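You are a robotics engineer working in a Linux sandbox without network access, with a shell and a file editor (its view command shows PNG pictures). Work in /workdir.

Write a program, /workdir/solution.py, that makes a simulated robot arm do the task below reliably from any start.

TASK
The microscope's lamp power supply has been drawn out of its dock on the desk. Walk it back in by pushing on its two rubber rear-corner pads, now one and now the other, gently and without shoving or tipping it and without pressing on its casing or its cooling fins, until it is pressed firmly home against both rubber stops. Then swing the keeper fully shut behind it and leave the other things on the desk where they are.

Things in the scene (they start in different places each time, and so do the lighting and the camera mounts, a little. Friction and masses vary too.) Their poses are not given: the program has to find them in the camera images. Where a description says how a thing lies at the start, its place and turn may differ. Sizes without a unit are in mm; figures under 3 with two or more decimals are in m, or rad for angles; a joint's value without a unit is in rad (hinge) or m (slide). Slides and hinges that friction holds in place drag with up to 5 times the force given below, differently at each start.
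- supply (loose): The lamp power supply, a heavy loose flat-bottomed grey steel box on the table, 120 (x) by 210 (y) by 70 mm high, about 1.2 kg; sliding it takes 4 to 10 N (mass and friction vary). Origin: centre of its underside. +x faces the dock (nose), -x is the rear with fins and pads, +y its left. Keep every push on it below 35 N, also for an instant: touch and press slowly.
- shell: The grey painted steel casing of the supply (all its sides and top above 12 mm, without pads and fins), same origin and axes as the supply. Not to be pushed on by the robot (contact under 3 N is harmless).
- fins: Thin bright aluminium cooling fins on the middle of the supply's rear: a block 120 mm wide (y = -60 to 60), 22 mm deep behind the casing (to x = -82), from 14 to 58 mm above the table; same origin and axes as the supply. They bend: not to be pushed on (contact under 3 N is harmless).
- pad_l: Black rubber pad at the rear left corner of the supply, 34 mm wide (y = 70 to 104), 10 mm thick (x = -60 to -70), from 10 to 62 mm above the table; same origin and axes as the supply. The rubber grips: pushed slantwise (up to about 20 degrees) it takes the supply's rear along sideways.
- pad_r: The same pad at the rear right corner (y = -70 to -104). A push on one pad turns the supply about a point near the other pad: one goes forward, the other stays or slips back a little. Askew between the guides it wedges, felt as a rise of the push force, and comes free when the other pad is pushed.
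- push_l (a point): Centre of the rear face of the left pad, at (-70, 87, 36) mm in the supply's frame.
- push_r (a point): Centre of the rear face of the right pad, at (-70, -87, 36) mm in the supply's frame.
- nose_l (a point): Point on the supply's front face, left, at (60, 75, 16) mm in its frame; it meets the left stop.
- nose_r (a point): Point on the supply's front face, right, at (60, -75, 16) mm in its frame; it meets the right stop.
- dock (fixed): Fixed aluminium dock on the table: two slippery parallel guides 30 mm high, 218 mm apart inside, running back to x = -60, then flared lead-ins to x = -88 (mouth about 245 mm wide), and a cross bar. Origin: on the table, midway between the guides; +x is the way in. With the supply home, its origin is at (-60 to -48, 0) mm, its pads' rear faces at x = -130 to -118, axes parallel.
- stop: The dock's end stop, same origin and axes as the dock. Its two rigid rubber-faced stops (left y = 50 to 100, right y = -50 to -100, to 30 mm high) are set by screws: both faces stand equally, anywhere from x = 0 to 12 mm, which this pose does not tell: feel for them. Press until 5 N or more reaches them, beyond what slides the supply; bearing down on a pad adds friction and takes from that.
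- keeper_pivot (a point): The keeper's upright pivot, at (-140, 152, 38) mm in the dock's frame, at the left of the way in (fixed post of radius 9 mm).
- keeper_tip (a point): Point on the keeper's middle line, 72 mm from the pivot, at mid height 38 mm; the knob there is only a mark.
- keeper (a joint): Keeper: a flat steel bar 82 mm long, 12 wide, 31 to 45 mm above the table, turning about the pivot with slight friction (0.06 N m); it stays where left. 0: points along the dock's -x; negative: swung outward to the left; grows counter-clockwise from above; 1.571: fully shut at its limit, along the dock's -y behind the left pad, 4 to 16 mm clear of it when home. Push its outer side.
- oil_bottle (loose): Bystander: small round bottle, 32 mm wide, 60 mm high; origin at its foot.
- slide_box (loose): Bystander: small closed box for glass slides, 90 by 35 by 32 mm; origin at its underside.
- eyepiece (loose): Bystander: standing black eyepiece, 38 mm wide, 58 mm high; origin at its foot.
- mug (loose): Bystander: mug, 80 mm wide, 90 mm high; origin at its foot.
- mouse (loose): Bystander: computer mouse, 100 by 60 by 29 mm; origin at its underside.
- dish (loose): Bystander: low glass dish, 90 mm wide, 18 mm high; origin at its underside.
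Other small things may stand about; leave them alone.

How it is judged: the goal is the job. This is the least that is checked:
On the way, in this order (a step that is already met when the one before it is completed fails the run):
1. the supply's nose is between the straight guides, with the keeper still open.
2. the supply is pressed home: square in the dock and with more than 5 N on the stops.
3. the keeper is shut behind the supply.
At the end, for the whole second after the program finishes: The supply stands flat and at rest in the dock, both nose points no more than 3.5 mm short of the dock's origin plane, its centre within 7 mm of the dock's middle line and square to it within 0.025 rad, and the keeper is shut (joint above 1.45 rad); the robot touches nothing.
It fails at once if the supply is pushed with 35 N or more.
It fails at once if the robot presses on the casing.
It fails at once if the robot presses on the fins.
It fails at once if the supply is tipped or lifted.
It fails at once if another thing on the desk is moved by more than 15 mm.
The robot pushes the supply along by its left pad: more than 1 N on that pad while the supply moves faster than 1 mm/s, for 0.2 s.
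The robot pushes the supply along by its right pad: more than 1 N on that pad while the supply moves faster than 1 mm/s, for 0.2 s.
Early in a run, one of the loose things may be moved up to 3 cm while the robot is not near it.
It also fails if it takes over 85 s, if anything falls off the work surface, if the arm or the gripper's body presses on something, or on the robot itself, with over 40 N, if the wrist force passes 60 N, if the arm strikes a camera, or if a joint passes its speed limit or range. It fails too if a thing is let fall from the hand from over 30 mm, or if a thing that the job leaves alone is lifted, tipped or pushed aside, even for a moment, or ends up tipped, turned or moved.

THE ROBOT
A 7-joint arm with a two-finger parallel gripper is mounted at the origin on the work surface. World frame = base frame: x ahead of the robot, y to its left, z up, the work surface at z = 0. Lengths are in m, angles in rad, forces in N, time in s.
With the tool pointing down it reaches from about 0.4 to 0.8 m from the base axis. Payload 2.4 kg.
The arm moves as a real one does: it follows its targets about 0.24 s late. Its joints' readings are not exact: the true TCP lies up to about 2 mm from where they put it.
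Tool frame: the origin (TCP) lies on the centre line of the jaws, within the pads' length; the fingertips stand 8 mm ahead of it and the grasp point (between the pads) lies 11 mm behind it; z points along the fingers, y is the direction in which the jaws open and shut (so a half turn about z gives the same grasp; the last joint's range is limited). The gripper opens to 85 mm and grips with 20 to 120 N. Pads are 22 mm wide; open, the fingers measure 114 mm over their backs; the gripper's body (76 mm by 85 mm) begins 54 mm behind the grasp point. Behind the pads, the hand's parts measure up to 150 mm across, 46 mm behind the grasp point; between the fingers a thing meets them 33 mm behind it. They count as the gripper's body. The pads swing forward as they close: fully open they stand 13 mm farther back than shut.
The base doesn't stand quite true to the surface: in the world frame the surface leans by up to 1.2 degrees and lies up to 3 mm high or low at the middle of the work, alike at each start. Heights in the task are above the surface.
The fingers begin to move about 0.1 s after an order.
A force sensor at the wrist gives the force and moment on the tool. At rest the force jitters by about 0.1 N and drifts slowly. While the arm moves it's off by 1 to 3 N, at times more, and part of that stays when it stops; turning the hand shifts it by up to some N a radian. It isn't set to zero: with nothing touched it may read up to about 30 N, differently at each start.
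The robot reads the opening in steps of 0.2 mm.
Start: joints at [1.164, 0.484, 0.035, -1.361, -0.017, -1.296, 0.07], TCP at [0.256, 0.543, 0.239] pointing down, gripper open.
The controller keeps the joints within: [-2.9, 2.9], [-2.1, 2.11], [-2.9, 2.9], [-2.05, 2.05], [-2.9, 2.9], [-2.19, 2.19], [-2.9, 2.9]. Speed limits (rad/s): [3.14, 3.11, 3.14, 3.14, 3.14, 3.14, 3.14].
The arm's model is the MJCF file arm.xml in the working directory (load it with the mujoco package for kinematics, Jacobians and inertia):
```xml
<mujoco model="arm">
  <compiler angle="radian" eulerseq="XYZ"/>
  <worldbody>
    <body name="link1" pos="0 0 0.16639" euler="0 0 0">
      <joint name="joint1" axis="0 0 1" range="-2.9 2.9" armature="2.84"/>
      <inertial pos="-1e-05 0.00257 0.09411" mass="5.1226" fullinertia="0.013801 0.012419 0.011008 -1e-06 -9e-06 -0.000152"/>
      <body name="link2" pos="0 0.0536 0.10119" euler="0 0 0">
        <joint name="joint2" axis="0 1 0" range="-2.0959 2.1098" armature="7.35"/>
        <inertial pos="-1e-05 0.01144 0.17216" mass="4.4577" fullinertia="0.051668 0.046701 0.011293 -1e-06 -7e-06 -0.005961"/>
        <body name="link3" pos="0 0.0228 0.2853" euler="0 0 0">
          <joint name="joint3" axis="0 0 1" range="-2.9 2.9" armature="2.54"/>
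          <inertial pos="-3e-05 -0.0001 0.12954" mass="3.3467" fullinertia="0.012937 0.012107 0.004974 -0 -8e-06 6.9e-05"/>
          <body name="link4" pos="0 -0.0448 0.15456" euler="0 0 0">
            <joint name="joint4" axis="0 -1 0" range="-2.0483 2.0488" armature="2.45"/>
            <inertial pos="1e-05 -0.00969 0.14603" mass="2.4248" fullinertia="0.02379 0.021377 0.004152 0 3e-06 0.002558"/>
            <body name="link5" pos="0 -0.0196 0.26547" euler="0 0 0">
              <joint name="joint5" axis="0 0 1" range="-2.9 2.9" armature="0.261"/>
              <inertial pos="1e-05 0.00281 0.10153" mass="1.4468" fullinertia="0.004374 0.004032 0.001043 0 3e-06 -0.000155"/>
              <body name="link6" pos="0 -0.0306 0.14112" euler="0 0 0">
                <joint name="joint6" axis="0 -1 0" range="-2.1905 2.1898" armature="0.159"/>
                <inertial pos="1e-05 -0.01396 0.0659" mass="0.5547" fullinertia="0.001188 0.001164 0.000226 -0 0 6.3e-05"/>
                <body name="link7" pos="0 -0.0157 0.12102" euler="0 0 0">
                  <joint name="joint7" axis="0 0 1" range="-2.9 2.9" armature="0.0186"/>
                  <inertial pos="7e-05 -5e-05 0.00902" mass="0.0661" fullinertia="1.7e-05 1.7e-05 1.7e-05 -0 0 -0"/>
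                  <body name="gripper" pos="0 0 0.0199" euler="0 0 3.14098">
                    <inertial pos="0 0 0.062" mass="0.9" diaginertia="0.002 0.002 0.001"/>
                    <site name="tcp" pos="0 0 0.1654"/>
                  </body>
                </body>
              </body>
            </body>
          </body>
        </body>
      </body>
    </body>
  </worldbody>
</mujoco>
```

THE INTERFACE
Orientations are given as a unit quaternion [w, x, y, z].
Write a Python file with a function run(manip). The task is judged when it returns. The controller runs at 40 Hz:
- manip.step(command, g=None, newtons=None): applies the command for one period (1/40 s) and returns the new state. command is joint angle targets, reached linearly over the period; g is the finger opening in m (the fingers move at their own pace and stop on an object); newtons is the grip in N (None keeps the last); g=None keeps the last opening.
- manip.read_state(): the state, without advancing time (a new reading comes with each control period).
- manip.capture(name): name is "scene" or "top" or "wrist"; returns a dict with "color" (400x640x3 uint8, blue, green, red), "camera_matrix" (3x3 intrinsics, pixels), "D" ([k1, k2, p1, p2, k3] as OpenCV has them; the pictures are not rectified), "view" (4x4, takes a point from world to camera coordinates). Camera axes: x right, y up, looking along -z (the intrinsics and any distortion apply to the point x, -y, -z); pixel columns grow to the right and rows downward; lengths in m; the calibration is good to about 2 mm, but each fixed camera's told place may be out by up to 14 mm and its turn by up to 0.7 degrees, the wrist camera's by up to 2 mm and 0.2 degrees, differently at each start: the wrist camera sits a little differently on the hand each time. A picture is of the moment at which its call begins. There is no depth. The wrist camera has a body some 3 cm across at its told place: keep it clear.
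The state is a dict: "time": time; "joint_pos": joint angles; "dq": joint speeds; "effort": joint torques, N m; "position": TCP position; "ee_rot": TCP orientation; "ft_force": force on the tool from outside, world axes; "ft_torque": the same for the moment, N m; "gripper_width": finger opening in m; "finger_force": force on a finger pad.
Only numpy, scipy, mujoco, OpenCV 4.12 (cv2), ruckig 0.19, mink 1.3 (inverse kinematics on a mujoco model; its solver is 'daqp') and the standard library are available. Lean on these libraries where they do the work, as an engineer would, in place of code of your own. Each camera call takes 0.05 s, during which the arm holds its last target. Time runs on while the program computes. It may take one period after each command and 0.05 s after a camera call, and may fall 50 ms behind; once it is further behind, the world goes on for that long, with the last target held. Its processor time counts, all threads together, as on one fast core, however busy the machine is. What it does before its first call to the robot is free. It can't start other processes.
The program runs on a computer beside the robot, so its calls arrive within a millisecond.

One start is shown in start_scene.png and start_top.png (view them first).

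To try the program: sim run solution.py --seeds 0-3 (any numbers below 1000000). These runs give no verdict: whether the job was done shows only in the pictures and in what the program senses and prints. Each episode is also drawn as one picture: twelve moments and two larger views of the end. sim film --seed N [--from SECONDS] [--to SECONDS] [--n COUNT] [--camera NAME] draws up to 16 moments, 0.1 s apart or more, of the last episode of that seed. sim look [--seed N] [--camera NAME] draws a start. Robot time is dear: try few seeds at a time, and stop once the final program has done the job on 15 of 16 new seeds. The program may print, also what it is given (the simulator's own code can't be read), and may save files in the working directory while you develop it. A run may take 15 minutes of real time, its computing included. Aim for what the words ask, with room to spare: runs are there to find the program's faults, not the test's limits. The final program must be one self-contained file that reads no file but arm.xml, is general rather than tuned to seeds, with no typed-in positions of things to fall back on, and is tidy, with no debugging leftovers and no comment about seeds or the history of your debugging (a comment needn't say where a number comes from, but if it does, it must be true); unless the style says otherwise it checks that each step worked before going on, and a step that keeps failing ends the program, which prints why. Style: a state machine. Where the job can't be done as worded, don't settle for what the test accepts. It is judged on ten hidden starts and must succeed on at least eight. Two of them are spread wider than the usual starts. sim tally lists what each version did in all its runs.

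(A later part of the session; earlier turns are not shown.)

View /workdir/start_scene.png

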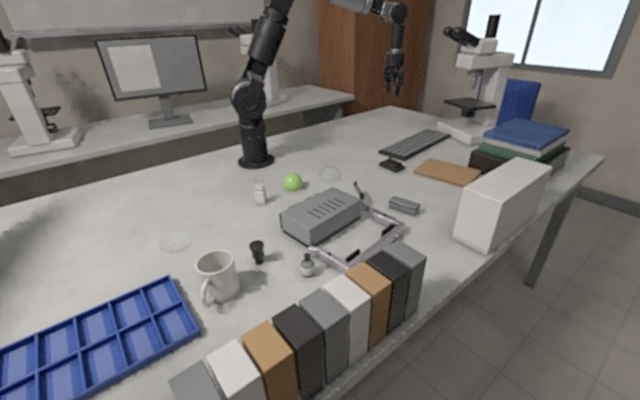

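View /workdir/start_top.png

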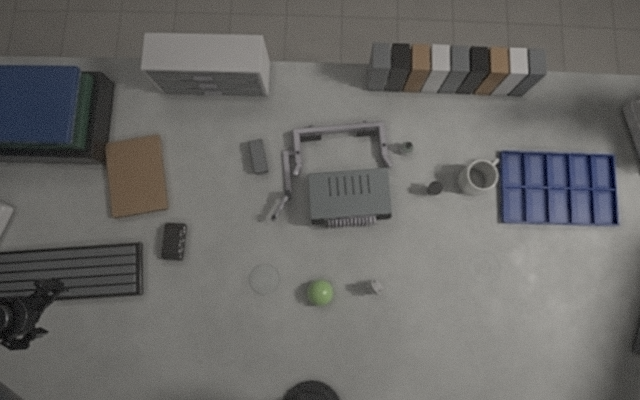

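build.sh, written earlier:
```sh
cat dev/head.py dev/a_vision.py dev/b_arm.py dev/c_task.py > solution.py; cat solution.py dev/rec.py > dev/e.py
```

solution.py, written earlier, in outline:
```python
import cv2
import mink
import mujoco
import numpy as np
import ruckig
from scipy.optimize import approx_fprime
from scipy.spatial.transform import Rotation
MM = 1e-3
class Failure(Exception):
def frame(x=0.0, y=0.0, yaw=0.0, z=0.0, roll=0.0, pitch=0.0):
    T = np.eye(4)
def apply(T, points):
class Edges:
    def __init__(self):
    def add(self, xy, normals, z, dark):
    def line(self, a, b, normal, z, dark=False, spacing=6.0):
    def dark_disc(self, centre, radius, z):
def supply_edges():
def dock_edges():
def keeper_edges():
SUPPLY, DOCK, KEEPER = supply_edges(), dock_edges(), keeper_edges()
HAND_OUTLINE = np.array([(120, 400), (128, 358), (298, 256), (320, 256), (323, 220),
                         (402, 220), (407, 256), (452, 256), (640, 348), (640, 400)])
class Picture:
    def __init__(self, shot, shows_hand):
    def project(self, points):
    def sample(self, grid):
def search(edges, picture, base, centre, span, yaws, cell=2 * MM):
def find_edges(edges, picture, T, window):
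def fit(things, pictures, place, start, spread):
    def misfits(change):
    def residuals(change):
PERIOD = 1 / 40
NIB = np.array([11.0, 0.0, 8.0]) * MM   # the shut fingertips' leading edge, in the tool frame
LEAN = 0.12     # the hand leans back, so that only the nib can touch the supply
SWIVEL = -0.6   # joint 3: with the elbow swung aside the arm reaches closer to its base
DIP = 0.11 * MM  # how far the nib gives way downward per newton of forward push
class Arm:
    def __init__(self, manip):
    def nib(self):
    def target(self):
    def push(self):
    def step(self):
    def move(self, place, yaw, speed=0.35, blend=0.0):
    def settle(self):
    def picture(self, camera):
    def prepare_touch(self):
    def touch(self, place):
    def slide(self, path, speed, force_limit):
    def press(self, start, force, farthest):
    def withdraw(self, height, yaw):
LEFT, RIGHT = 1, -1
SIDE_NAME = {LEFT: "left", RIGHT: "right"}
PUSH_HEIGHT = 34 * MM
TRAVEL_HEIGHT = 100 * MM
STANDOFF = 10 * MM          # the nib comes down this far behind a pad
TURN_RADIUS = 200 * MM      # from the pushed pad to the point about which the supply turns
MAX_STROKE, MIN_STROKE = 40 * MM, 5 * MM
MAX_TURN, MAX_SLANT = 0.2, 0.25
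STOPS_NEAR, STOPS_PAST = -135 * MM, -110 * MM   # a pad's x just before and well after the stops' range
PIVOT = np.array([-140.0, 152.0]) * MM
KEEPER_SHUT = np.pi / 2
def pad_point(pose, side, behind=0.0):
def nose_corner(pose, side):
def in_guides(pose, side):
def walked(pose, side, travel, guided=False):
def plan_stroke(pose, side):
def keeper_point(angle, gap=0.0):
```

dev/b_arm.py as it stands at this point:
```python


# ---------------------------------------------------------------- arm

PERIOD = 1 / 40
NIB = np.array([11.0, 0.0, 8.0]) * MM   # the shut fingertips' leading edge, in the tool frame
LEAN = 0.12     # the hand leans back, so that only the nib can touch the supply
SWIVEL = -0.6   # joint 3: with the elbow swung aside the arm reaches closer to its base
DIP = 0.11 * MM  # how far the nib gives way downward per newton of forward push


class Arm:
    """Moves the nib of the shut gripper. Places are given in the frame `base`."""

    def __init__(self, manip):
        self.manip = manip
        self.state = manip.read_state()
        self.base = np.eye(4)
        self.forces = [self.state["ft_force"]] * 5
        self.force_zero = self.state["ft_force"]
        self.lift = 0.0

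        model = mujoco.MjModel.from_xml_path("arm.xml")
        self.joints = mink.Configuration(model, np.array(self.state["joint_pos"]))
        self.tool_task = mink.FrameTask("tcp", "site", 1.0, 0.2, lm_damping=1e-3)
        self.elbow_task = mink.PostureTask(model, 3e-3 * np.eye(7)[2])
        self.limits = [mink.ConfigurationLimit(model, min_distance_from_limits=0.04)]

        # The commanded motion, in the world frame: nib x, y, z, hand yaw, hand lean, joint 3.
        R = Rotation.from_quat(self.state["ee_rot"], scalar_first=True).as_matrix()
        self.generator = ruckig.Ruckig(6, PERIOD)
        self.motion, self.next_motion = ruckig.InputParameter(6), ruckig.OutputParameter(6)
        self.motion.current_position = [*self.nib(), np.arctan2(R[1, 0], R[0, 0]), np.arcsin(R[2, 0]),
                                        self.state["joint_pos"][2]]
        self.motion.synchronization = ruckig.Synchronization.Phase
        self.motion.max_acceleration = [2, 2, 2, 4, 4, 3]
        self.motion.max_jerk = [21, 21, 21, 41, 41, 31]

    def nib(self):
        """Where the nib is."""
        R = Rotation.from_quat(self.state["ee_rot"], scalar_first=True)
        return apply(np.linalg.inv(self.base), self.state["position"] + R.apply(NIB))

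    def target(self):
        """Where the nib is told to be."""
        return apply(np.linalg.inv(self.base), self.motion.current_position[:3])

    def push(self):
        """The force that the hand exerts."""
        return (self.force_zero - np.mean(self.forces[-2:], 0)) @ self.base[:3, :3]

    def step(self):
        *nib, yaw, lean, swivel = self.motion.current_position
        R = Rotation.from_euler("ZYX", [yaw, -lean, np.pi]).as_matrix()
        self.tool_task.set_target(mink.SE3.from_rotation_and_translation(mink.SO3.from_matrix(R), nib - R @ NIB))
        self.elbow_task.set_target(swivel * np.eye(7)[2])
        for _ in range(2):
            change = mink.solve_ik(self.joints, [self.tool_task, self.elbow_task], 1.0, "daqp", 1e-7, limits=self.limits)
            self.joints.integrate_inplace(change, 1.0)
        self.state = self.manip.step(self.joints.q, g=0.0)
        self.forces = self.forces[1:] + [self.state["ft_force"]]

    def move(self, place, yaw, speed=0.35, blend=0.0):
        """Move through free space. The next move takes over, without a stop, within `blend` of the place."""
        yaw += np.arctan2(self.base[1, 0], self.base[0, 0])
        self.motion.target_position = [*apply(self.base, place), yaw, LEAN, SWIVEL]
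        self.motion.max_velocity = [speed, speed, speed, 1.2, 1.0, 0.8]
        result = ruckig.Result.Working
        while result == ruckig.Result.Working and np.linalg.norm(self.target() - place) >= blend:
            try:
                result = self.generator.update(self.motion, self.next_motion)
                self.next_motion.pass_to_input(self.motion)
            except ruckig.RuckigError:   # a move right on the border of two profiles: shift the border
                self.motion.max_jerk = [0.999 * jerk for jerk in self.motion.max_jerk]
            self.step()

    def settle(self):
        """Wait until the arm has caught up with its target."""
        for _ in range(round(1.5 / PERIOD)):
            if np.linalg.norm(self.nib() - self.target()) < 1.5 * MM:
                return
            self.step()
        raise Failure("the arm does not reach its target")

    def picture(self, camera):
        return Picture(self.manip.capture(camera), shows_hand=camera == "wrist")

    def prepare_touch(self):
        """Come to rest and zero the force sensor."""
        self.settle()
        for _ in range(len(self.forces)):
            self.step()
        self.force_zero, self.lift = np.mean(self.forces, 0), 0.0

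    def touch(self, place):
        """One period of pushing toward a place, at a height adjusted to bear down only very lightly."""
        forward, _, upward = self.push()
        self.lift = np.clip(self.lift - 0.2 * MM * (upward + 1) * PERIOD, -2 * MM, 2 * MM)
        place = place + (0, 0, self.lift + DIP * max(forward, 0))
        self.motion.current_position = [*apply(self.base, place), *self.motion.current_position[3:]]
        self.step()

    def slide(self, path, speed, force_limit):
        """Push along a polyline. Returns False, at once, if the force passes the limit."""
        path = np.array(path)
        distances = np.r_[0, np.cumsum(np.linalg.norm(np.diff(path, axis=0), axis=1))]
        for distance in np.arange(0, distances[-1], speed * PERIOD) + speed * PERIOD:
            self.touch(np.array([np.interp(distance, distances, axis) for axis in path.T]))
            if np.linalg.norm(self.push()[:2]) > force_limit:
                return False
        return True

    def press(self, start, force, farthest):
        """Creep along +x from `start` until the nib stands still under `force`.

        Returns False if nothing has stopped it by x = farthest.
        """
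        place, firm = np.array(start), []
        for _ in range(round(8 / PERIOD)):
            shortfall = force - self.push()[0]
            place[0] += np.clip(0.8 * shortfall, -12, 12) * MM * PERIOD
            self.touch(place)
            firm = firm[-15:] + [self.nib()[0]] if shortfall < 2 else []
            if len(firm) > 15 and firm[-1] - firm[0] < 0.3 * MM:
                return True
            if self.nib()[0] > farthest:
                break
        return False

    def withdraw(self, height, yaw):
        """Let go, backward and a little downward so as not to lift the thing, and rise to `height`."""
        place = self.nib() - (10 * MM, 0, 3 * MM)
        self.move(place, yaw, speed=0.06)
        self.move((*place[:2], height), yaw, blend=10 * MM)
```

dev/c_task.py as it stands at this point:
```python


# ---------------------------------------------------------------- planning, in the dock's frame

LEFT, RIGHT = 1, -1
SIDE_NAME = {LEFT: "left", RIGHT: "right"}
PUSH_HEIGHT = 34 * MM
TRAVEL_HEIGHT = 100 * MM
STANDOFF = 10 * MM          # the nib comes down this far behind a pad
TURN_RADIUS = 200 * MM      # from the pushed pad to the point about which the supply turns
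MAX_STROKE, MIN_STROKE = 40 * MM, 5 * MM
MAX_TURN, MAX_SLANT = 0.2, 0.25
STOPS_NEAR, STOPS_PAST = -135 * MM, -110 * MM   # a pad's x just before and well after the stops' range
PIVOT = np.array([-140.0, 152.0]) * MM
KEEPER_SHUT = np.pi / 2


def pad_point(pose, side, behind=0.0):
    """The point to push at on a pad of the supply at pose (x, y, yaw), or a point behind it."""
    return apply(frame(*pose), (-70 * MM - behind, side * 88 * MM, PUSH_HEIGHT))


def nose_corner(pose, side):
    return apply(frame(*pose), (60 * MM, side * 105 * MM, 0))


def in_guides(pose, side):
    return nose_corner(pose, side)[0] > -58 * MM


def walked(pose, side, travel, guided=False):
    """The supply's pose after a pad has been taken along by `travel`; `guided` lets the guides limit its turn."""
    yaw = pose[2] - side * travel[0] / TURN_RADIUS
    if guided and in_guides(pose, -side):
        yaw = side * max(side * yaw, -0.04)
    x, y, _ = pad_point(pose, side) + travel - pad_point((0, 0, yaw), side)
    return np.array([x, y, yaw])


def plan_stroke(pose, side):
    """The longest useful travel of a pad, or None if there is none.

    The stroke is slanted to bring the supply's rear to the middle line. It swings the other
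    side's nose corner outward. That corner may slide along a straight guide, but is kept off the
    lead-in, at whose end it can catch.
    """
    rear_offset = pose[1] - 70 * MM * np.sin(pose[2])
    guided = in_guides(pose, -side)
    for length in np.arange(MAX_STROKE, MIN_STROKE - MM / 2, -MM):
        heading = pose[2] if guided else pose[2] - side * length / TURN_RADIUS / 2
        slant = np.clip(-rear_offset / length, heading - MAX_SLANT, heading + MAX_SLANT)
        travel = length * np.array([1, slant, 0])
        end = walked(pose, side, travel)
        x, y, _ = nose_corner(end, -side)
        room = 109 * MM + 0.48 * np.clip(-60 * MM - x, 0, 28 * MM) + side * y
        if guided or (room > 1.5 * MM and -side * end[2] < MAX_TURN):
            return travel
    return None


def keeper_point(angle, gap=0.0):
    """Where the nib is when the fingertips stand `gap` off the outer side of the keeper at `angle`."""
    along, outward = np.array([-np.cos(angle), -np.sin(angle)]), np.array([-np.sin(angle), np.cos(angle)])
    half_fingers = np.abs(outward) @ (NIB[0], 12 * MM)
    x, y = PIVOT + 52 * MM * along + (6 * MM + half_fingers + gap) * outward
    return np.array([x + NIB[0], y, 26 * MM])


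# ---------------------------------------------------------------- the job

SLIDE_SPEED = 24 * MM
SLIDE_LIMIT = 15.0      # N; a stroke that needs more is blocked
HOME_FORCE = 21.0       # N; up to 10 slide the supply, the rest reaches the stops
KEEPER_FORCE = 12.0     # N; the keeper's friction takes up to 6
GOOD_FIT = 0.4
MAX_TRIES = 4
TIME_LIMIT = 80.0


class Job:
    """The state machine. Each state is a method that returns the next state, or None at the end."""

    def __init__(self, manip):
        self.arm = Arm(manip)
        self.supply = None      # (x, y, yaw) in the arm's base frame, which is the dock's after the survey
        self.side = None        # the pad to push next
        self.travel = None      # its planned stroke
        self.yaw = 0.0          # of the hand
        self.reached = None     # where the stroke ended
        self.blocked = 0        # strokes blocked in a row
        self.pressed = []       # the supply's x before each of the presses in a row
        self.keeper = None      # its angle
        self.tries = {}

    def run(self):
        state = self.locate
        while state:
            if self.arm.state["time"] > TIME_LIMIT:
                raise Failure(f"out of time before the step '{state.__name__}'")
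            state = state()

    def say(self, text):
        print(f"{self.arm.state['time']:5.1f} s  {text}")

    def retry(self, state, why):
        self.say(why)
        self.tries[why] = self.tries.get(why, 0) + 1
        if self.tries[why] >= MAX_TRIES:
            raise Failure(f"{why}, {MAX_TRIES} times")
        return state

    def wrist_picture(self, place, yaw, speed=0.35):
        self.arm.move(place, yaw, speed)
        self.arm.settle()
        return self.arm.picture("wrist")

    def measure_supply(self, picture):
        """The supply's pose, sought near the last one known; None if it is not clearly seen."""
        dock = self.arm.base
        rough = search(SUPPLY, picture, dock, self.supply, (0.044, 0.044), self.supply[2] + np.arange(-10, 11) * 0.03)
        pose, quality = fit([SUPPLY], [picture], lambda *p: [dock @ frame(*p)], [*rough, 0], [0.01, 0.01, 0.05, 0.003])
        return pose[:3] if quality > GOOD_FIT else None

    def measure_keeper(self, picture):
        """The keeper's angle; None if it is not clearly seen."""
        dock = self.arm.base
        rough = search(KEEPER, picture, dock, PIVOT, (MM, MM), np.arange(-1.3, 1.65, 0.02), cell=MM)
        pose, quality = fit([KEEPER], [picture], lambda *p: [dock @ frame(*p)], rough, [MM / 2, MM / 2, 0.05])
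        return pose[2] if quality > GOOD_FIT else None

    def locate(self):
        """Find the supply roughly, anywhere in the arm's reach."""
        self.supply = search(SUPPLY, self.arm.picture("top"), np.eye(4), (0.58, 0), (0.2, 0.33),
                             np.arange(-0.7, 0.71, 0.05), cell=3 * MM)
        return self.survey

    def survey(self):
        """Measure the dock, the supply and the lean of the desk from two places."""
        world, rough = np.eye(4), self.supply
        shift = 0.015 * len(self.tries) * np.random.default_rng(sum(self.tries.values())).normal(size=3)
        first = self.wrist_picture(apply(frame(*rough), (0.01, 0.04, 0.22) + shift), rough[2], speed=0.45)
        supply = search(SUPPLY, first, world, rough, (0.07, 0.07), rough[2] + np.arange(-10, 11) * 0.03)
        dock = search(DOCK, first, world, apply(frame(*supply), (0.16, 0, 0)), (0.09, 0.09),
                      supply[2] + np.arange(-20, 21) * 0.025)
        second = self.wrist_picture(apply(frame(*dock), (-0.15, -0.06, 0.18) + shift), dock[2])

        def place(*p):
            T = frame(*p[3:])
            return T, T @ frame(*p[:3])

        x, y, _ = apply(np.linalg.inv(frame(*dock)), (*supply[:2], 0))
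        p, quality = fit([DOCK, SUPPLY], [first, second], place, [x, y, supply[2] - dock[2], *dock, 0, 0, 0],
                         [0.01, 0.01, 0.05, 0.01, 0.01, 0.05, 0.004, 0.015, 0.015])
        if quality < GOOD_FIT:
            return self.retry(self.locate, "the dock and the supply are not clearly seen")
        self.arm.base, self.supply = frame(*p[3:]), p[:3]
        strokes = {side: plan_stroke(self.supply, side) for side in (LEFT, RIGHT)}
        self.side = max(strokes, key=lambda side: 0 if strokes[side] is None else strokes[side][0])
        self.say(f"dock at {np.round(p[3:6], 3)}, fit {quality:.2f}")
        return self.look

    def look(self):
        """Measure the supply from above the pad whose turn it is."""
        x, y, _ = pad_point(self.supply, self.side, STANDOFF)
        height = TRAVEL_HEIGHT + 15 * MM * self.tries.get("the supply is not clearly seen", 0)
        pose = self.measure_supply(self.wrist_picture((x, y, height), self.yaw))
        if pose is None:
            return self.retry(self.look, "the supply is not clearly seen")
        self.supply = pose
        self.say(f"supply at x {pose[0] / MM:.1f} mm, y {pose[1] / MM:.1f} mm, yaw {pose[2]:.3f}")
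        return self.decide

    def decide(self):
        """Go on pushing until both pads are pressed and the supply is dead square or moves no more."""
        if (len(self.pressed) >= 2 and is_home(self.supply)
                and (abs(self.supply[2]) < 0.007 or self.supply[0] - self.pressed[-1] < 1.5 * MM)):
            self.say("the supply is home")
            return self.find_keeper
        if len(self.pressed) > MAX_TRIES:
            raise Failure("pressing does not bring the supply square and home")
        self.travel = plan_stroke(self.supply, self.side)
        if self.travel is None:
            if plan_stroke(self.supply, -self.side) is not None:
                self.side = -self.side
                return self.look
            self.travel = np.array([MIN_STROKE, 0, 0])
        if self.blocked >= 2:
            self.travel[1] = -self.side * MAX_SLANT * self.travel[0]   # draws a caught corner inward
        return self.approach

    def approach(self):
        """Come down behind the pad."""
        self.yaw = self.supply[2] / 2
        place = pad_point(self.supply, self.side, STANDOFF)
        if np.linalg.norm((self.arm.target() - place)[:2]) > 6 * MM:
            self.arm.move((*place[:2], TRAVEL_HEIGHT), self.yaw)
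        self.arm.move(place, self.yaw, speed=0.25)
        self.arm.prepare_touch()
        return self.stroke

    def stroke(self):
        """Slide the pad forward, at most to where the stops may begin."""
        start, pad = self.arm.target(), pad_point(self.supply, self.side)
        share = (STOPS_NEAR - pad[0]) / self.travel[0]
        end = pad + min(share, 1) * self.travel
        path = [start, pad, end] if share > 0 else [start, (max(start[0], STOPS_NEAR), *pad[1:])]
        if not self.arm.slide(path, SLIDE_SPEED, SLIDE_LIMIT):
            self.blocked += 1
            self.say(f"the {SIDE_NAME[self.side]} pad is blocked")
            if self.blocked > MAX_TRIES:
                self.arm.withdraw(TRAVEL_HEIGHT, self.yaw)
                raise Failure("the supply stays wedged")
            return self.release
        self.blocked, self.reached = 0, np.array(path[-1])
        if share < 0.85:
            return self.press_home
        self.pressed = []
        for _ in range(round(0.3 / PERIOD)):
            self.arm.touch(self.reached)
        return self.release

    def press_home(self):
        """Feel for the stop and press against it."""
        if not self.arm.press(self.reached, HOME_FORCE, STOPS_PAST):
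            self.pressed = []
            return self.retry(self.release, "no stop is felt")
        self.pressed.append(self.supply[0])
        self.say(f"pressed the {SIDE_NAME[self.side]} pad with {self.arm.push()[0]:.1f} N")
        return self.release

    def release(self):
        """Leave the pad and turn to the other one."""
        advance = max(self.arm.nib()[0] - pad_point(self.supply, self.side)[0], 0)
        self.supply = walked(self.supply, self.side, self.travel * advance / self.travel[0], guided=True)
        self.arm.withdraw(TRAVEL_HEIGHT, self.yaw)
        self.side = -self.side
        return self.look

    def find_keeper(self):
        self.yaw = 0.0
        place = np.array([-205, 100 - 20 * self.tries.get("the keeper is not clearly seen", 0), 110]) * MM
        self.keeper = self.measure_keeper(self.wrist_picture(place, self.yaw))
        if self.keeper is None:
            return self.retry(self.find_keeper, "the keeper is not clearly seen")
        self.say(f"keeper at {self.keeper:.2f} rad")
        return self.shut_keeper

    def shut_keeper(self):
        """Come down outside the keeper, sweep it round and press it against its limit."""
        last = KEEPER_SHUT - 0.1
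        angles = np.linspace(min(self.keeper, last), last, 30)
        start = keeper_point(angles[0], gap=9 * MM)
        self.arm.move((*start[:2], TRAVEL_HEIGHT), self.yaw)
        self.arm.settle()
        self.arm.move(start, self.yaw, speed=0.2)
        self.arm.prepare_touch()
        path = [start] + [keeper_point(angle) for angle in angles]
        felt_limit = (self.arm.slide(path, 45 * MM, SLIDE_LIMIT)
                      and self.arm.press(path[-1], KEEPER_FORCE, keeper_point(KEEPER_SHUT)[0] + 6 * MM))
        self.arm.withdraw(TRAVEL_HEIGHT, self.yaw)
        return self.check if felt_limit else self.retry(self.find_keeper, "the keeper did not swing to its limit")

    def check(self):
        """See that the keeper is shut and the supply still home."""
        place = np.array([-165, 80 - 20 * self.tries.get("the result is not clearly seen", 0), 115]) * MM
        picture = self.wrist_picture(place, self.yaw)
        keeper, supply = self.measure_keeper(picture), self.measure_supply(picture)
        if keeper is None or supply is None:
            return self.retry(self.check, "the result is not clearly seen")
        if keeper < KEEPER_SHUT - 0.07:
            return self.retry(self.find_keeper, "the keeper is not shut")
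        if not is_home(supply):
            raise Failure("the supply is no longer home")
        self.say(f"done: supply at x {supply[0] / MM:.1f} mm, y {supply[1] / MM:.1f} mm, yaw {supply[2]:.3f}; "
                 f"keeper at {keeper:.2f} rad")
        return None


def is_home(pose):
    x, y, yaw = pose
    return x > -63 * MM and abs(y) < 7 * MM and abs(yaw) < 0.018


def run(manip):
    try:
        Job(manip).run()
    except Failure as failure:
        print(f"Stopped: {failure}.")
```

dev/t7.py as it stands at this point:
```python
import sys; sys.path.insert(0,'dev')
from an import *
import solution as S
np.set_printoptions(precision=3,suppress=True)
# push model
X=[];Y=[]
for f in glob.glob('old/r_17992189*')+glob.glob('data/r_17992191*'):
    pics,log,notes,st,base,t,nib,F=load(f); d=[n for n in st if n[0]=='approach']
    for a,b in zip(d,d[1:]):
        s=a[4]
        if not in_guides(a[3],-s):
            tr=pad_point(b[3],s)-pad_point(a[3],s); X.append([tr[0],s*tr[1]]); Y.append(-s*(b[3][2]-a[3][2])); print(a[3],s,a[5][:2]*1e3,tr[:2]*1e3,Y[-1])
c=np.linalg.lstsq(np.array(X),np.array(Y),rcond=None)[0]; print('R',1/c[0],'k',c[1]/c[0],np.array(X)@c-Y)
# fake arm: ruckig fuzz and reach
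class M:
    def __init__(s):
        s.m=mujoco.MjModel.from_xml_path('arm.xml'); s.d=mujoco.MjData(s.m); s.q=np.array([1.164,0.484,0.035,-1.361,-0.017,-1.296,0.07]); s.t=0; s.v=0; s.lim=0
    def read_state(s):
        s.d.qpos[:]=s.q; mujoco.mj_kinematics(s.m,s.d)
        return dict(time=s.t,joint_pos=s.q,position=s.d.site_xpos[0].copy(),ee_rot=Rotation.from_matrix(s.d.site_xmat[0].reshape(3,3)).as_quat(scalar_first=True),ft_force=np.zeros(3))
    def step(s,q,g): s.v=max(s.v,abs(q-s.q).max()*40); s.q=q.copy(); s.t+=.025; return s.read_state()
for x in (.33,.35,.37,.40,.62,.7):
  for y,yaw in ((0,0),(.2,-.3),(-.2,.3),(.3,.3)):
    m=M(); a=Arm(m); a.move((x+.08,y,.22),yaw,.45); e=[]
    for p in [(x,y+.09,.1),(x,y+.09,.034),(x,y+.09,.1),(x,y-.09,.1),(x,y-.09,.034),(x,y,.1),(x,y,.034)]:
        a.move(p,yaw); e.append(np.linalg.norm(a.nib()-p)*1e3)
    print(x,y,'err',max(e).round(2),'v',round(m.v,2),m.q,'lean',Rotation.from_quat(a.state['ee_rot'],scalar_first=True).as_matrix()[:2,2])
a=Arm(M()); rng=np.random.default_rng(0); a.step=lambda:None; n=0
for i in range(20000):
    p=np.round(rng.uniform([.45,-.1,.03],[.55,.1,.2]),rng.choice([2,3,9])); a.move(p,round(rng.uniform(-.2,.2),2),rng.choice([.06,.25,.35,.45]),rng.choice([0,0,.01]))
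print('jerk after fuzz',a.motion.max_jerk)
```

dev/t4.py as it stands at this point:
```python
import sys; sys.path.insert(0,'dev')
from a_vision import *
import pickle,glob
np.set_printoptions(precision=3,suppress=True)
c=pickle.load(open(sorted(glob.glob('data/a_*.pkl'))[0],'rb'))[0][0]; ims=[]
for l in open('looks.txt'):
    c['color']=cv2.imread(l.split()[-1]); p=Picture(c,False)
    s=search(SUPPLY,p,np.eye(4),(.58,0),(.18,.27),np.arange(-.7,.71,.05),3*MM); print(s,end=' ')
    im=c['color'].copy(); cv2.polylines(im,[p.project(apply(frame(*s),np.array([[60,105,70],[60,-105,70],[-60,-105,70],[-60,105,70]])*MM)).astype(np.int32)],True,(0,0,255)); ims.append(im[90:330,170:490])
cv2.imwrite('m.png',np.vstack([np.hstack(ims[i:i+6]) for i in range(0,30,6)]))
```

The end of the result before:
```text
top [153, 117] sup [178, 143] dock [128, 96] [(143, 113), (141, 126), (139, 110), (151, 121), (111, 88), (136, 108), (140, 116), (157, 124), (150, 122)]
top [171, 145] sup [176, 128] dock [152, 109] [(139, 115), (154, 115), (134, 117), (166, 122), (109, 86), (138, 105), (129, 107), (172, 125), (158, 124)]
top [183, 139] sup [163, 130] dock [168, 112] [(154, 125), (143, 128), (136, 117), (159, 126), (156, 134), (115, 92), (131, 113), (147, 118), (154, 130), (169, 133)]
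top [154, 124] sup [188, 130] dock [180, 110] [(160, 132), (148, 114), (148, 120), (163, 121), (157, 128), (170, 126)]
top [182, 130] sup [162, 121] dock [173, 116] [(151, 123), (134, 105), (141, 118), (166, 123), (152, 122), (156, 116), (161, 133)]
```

```bash
cd /workdir; cat > dev/sub.py <<'E'
def sub(f,*pairs):
    s=open(f).read()
    for a,b in pairs:
        assert s.count(a)==1,(a,s.count(a)); s=s.replace(a,b)
    open(f,'w').write(s)
E
python - <<'E'
import sys; sys.path.insert(0,'dev')
from sub import sub
sub('dev/b_arm.py',
("LEAN = 0.12     # the hand leans back, so that only the nib can touch the supply\n","LEAN = 0.12     # the hand leans back, so that the nib touches first and low on the pad\n"),
("DIP = 0.11","NEAREST, UPRIGHT = 0.35, 0.41   # from the base: the nib's closest reach, and where the lean is given up\nDIP = 0.11"),
("        self.limits = [mink.ConfigurationLimit(model, min_distance_from_limits=0.04)]\n",
 "        self.limits = [mink.ConfigurationLimit(model, min_distance_from_limits=0.04),\n                       mink.VelocityLimit(model, {f\"joint{n}\": 2.2 for n in range(1, 8)})]\n"),
('''        R = Rotation.from_euler("ZYX"''','''        lean = min(lean, max((np.hypot(*nib[:2]) - UPRIGHT) / 0.314, -0.05))
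        R = Rotation.from_euler("ZYX"'''),
('''            change = mink.solve_ik(self.joints, [self.tool_task, self.elbow_task], 1.0, "daqp", 1e-7, limits=self.limits)
            self.joints.integrate_inplace(change, 1.0)
''','''            speeds = mink.solve_ik(self.joints, [self.tool_task, self.elbow_task], PERIOD / 2, "daqp", 1e-7,
                                   limits=self.limits)
            self.joints.integrate_inplace(speeds, PERIOD / 2)
'''),
('''        yaw += np.arctan2''','''        goal = apply(self.base, place)
        if np.hypot(*goal[:2]) < NEAREST:
            raise Failure("the place to go to is too close to the arm's base")
        yaw += np.arctan2'''),
("[*apply(self.base, place), yaw, LEAN, SWIVEL]","[*goal, yaw, LEAN, SWIVEL]"),
)
sub('dev/c_task.py',
("TURN_RADIUS = 200 * MM      # from the pushed pad to the point about which the supply turns\n","TURN_RADIUS = 207 * MM      # from the pushed pad to the point about which the supply turns\nSLANT_TURN = 0.83           # the turn that sideways travel of a pad gives, against forward travel\n"),
("0.2, 0.25","0.2, 0.3"),
("    yaw = pose[2] - side * travel[0] / TURN_RADIUS\n","    yaw = pose[2] - (side * travel[0] + SLANT_TURN * travel[1]) / TURN_RADIUS\n"),
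('''    The stroke is slanted to bring the supply's rear to the middle line. It swings the other
    side's nose corner outward. That corner may slide along a straight guide, but is kept off the
    lead-in, at whose end it can catch.
''','''    The stroke is slanted to bring the supply's rear to the middle line, or fully inward if the
    nose corner ahead of the pad would miss the mouth. It swings the other nose corner outward.
    That one may slide along a straight guide, but is kept off the lead-in, at whose end it can catch.
'''),
('''        slant = np.clip(-rear_offset / length, heading''','''        slant = -side if misses_mouth else -rear_offset / length
        slant = np.clip(slant, heading'''),
("    guided = in_guides(pose, -side)\n",'''    guided = in_guides(pose, -side)
    x, y, _ = nose_corner(pose, side)
    misses_mouth = x < -85 * MM and side * y > 120 * MM + 0.6 * (-92 * MM - x)
'''),
("        self.blocked = 0        # strokes","        self.let_go = None      # the pad last pushed and the nib's x on leaving it\n        self.touch_error = 0.0  # x at which a pad is touched, less the x at which it is seen\n        self.blocked = 0        # strokes"),
("        self.supply = pose\n",'''        self.supply = pose
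        if self.let_go:
            side, x = self.let_go
            self.touch_error = np.clip(x - pad_point(pose, side)[0], -4 * MM, 4 * MM)
'''),
("        x, y, _ = pad_point(self.supply, self.side, STANDOFF)\n","        x, y, _ = self.pad(STANDOFF)\n"),
("        place = pad_point(self.supply, self.side, STANDOFF)\n","        place = self.pad(STANDOFF)\n"),
("self.arm.target(), pad_point(self.supply, self.side)\n","self.arm.target(), self.pad()\n"),
("        advance = max(self.arm.nib()[0] - pad_point(self.supply, self.side)[0], 0)\n","        self.let_go = self.side, self.arm.nib()[0]\n        advance = max(self.arm.nib()[0] - self.pad()[0], 0)\n"),
("    def wrist_picture(",'''    def pad(self, behind=0.0):
        """Where the nib touches the pad whose turn it is, or a point behind that."""
        return pad_point(self.supply, self.side, behind - self.touch_error)

    def wrist_picture('''),
('''np.array([-165, 80 - 20 * self.tries.get("the result is not clearly seen", 0), 115])''','''np.array([-160, 50 - 20 * self.tries.get("the result is not clearly seen", 0), 140])'''),
)
E
sh dev/build.sh; sed -i 's/for x in (.33,.35,.37,.40,.62,.7)/for x in (.351,.37,.39,.41,.44,.7)/; s/range(20000)/range(200)/' dev/t7.py; python dev/t7.py | tail -25
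cat > dev/t9.py <<'E'
import sys; sys.path.insert(0,'.')
from solution import *
np.set_printoptions(precision=3,suppress=True)
rng=np.random.default_rng(0); N=[]; hits=0
def pen(p):
    o=-1
    for s in (1,-1):
        x,y,_=nose_corner(p,s)
        if -.088<x<-.058: o=max(o,s*y-(.109+.48*max(-.06-x,0)))
    return o
for k in range(600):
    p=np.array([rng.uniform(-.2,-.15),rng.uniform(-.025,.025),rng.uniform(-.22,.22)])
    if pen(p)>-.001: continue
    st={s:plan_stroke(p,s) for s in (1,-1)}; side=max(st,key=lambda s:0 if st[s] is None else st[s][0]); L=[]; p0=p; worst=-1
    while not(in_guides(p,1) and in_guides(p,-1)) and len(L)<20:
        t=plan_stroke(p,side)
        if t is None:
            if plan_stroke(p,-side) is not None: L.append(0); side=-side; continue
            t=np.array([MIN_STROKE,0,0])
        worst=max([worst]+[pen(walked(p,side,t*u,True)) for u in np.linspace(0,1,20)])
        p=walked(p,side,t,True); L.append(int(t[0]*1e3)*side); side=-side
    N.append(len(L)); hits+=worst>0
    if len(L)>7 or worst>0.001: print(p0,L,p,round(worst*1e3,1))
print(np.bincount(N),hits)
E
python dev/t9.py
```

```text
0.351 0 err 0.15 v 2.2 [ 0.913  1.053 -1.233 -2.008  1.147 -1.112 -0.888] lean [-0.051  0.   ]
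0.351 0.2 err 0.04 v 2.01 [ 1.092  0.578 -0.6   -1.994  0.503 -0.732  0.479] lean [-0.018  0.006]
0.351 -0.2 err 0.04 v 2.2 [ 0.04   0.579 -0.6   -1.997  0.466 -0.719 -1.146] lean [-0.018 -0.006]
0.351 0.3 err 0.0 v 1.55 [ 1.305  0.617 -0.6   -1.951  0.492 -0.609  0.116] lean [0.114 0.035]
0.37 0 err 0.03 v 1.76 [ 0.767  0.72  -0.883 -2.008  0.754 -0.841 -0.563] lean [-0.05  0.  ]
0.37 0.2 err 0.01 v 1.69 [ 1.096  0.589 -0.6   -1.983  0.473 -0.688  0.51 ] lean [ 0.032 -0.01 ]
0.37 -0.2 err 0.01 v 2.2 [ 0.025  0.588 -0.6   -1.976  0.54  -0.712 -1.209] lean [0.032 0.01 ]
0.37 0.3 err 0.0 v 1.54 [ 1.264  0.64  -0.6   -1.912  0.504 -0.629  0.078] lean [0.114 0.035]
0.39 0 err 0.0 v 1.4 [ 0.586  0.581 -0.622 -2.008  0.487 -0.757 -0.337] lean [-0.05  0.  ]
0.39 0.2 err 0.0 v 1.71 [ 1.1    0.604 -0.6   -1.974  0.439 -0.639  0.545] lean [ 0.086 -0.027]
0.39 -0.2 err 0.0 v 1.59 [ 0.009  0.599 -0.6   -1.955  0.623 -0.706 -1.281] lean [0.086 0.027]
0.39 0.3 err 0.0 v 1.28 [ 1.223  0.664 -0.6   -1.869  0.516 -0.65   0.042] lean [0.114 0.035]
0.41 0 err 0.0 v 1.52 [ 0.567  0.576 -0.6   -1.999  0.49  -0.712 -0.338] lean [ 0. -0.]
0.41 0.2 err 0.0 v 1.75 [ 1.084  0.625 -0.6   -1.946  0.426 -0.623  0.548] lean [ 0.114 -0.035]
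0.41 -0.2 err 0.0 v 1.48 [ 0.007  0.619 -0.6   -1.922  0.67  -0.714 -1.307] lean [0.114 0.035]
0.41 0.3 err 0.0 v 1.23 [ 1.183  0.689 -0.6   -1.825  0.527 -0.673  0.01 ] lean [0.114 0.035]
0.44 0 err 0.0 v 1.73 [ 0.563  0.581 -0.6   -1.994  0.549 -0.623 -0.386] lean [ 0.095 -0.   ]
0.44 0.2 err 0.0 v 1.28 [ 1.03   0.668 -0.6   -1.873  0.446 -0.658  0.501] lean [ 0.114 -0.035]
0.44 -0.2 err 0.0 v 1.29 [ 0.022  0.662 -0.6   -1.85   0.674 -0.745 -1.266] lean [0.114 0.035]
0.44 0.3 err 0.0 v 1.17 [ 1.127  0.728 -0.6   -1.756  0.541 -0.707 -0.031] lean [0.114 0.035]
0.7 0 err 0.0 v 1.66 [ 0.359  1.    -0.6   -1.22   0.607 -0.971 -0.304] lean [ 0.12 -0.  ]
0.7 0.2 err 0.0 v 1.47 [ 0.641  1.067 -0.6   -1.087  0.526 -1.03   0.383] lean [ 0.114 -0.035]
0.7 -0.2 err 0.0 v 2.05 [ 0.003  1.064 -0.6   -1.074  0.674 -1.081 -0.915] lean [0.114 0.035]
0.7 0.3 err 0.0 v 2.18 [ 0.706  1.115 -0.6   -0.974  0.592 -1.078 -0.126] lean [0.114 0.035]
jerk after fuzz [21.0, 21.0, 21.0, 41.0, 41.0, 31.0]
[-0.154  0.023 -0.214] [5, -5, 5, -5, 5, -40, 40] [-0.089  0.008 -0.04 ] 19.8
[-0.16   0.021 -0.103] [32, -40, 40] [-0.083 -0.003 -0.04 ] 2.8
[-0.167  0.021 -0.191] [-13, 34, -40, 40] [-0.082 -0.003 -0.04 ] 2.8
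[-0.15  -0.012  0.146] [-18, 40, -40] [-0.084  0.003  0.04 ] 2.4
[-0.156  0.022 -0.105] [31, -40] [-0.113  0.004  0.04 ] 3.6
[-0.157  0.019 -0.187] [-8, 24, -40, 40] [-0.082 -0.003 -0.04 ] 3.2
[-0.158 -0.018  0.109] [-30, 40, -40] [-0.082  0.003  0.04 ] 2.8
[-0.159 -0.021  0.182] [8, -26, 40, -40] [-0.082  0.003  0.04 ] 3.0
[-0.155 -0.024  0.046] [-40, 40] [-0.104 -0.004 -0.04 ] 2.4
[-0.161 -0.025  0.051] [-40, 40] [-0.11  -0.004 -0.04 ] 3.6
[-0.166  0.024 -0.18 ] [6, -11, 27, -40, 40] [-0.081 -0.003 -0.04 ] 3.4
[-0.155 -0.025  0.212] [5, -5, 5, -5, 5, -5, 40, -40] [-0.085 -0.01   0.04 ] 23.6
[-0.152  0.024  0.045] [40, -40] [-0.096  0.003  0.04 ] 2.0
[  0   0  31 183 238 126  13   1   1] 15
```

```bash
cd /workdir; python - <<'E'
import sys; sys.path.insert(0,'dev')
from sub import sub
sub('dev/c_task.py',("            self.travel = np.array([MIN_STROKE, 0, 0])\n","            self.travel = 3 * MIN_STROKE * np.array([1, self.supply[2], 0])   # let the lead-in steer\n"))
E
sh dev/build.sh; for s in $(seq 100 199); do echo -n "$s "; sim look --seed $s --camera top; done > looks.txt
cat > dev/t4.py <<'E'
import sys; sys.path.insert(0,'.')
from solution import *
import pickle,glob
np.set_printoptions(precision=3,suppress=True)
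c=pickle.load(open(sorted(glob.glob('data/a_*.pkl'))[0],'rb'))[0][0]; ims=[]; R=[]
for l in open('looks.txt'):
    c['color']=cv2.imread(l.split()[-1]); p=Picture(c,False)
    s=search(SUPPLY,p,np.eye(4),(.58,0),(.2,.33),np.arange(-.7,.71,.05),3*MM)
    d=search(DOCK,p,np.eye(4),apply(frame(*s),(.16,0,0)),(.06,.06),s[2]+np.arange(-14,15)*.025)
    rel=apply(np.linalg.inv(frame(*d)),(*s[:2],0))
    R.append([int(l.split()[0]),*s,min(np.hypot(*pad_point(s,k,.01)[:2]) for k in (1,-1)),*rel[:2],s[2]-d[2],c['color'][150:300,250:400].mean()])
    im=c['color'].copy(); cv2.polylines(im,[p.project(apply(frame(*s),np.array([[60,105,70],[60,-105,70],[-60,-105,70],[-60,105,70]])*MM)).astype(np.int32)],True,(0,0,255)); ims.append(cv2.resize(im[100:320,190:450],None,fx=.7,fy=.7,interpolation=cv2.INTER_AREA))
R=np.array(R)
for k,n in enumerate('seed x y yaw r relx rely relyaw light'.split()):
    o=np.argsort(R[:,k]); print(n,[(int(R[i,0]),round(float(R[i,k]),3)) for i in [*o[:3],*o[-3:]]])
cv2.imwrite('m.png',np.vstack([np.hstack(ims[i:i+10]) for i in range(0,100,10)]))
E
python dev/t4.py
```

View /workdir/m.png

```text
seed [(100, 100.0), (101, 101.0), (102, 102.0), (197, 197.0), (198, 198.0), (199, 199.0)]
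x [(182, 0.472), (121, 0.481), (155, 0.484), (125, 0.574), (197, 0.574), (101, 0.577)]
y [(177, -0.156), (151, -0.144), (187, -0.141), (188, 0.141), (150, 0.15), (140, 0.159)]
yaw [(199, -0.3), (164, -0.3), (112, -0.25), (132, 0.25), (165, 0.25), (126, 0.3)]
r [(148, 0.403), (182, 0.406), (167, 0.407), (189, 0.497), (106, 0.498), (101, 0.504)]
relx [(189, -0.178), (115, -0.178), (162, -0.176), (158, -0.15), (142, -0.145), (106, -0.141)]
rely [(149, -0.028), (143, -0.02), (119, -0.017), (125, 0.02), (158, 0.022), (142, 0.029)]
relyaw [(142, -0.2), (164, -0.175), (160, -0.15), (165, 0.15), (111, 0.175), (149, 0.2)]
light [(103, 101.273), (100, 105.274), (194, 105.751), (112, 121.416), (108, 121.973), (140, 122.324)]
```

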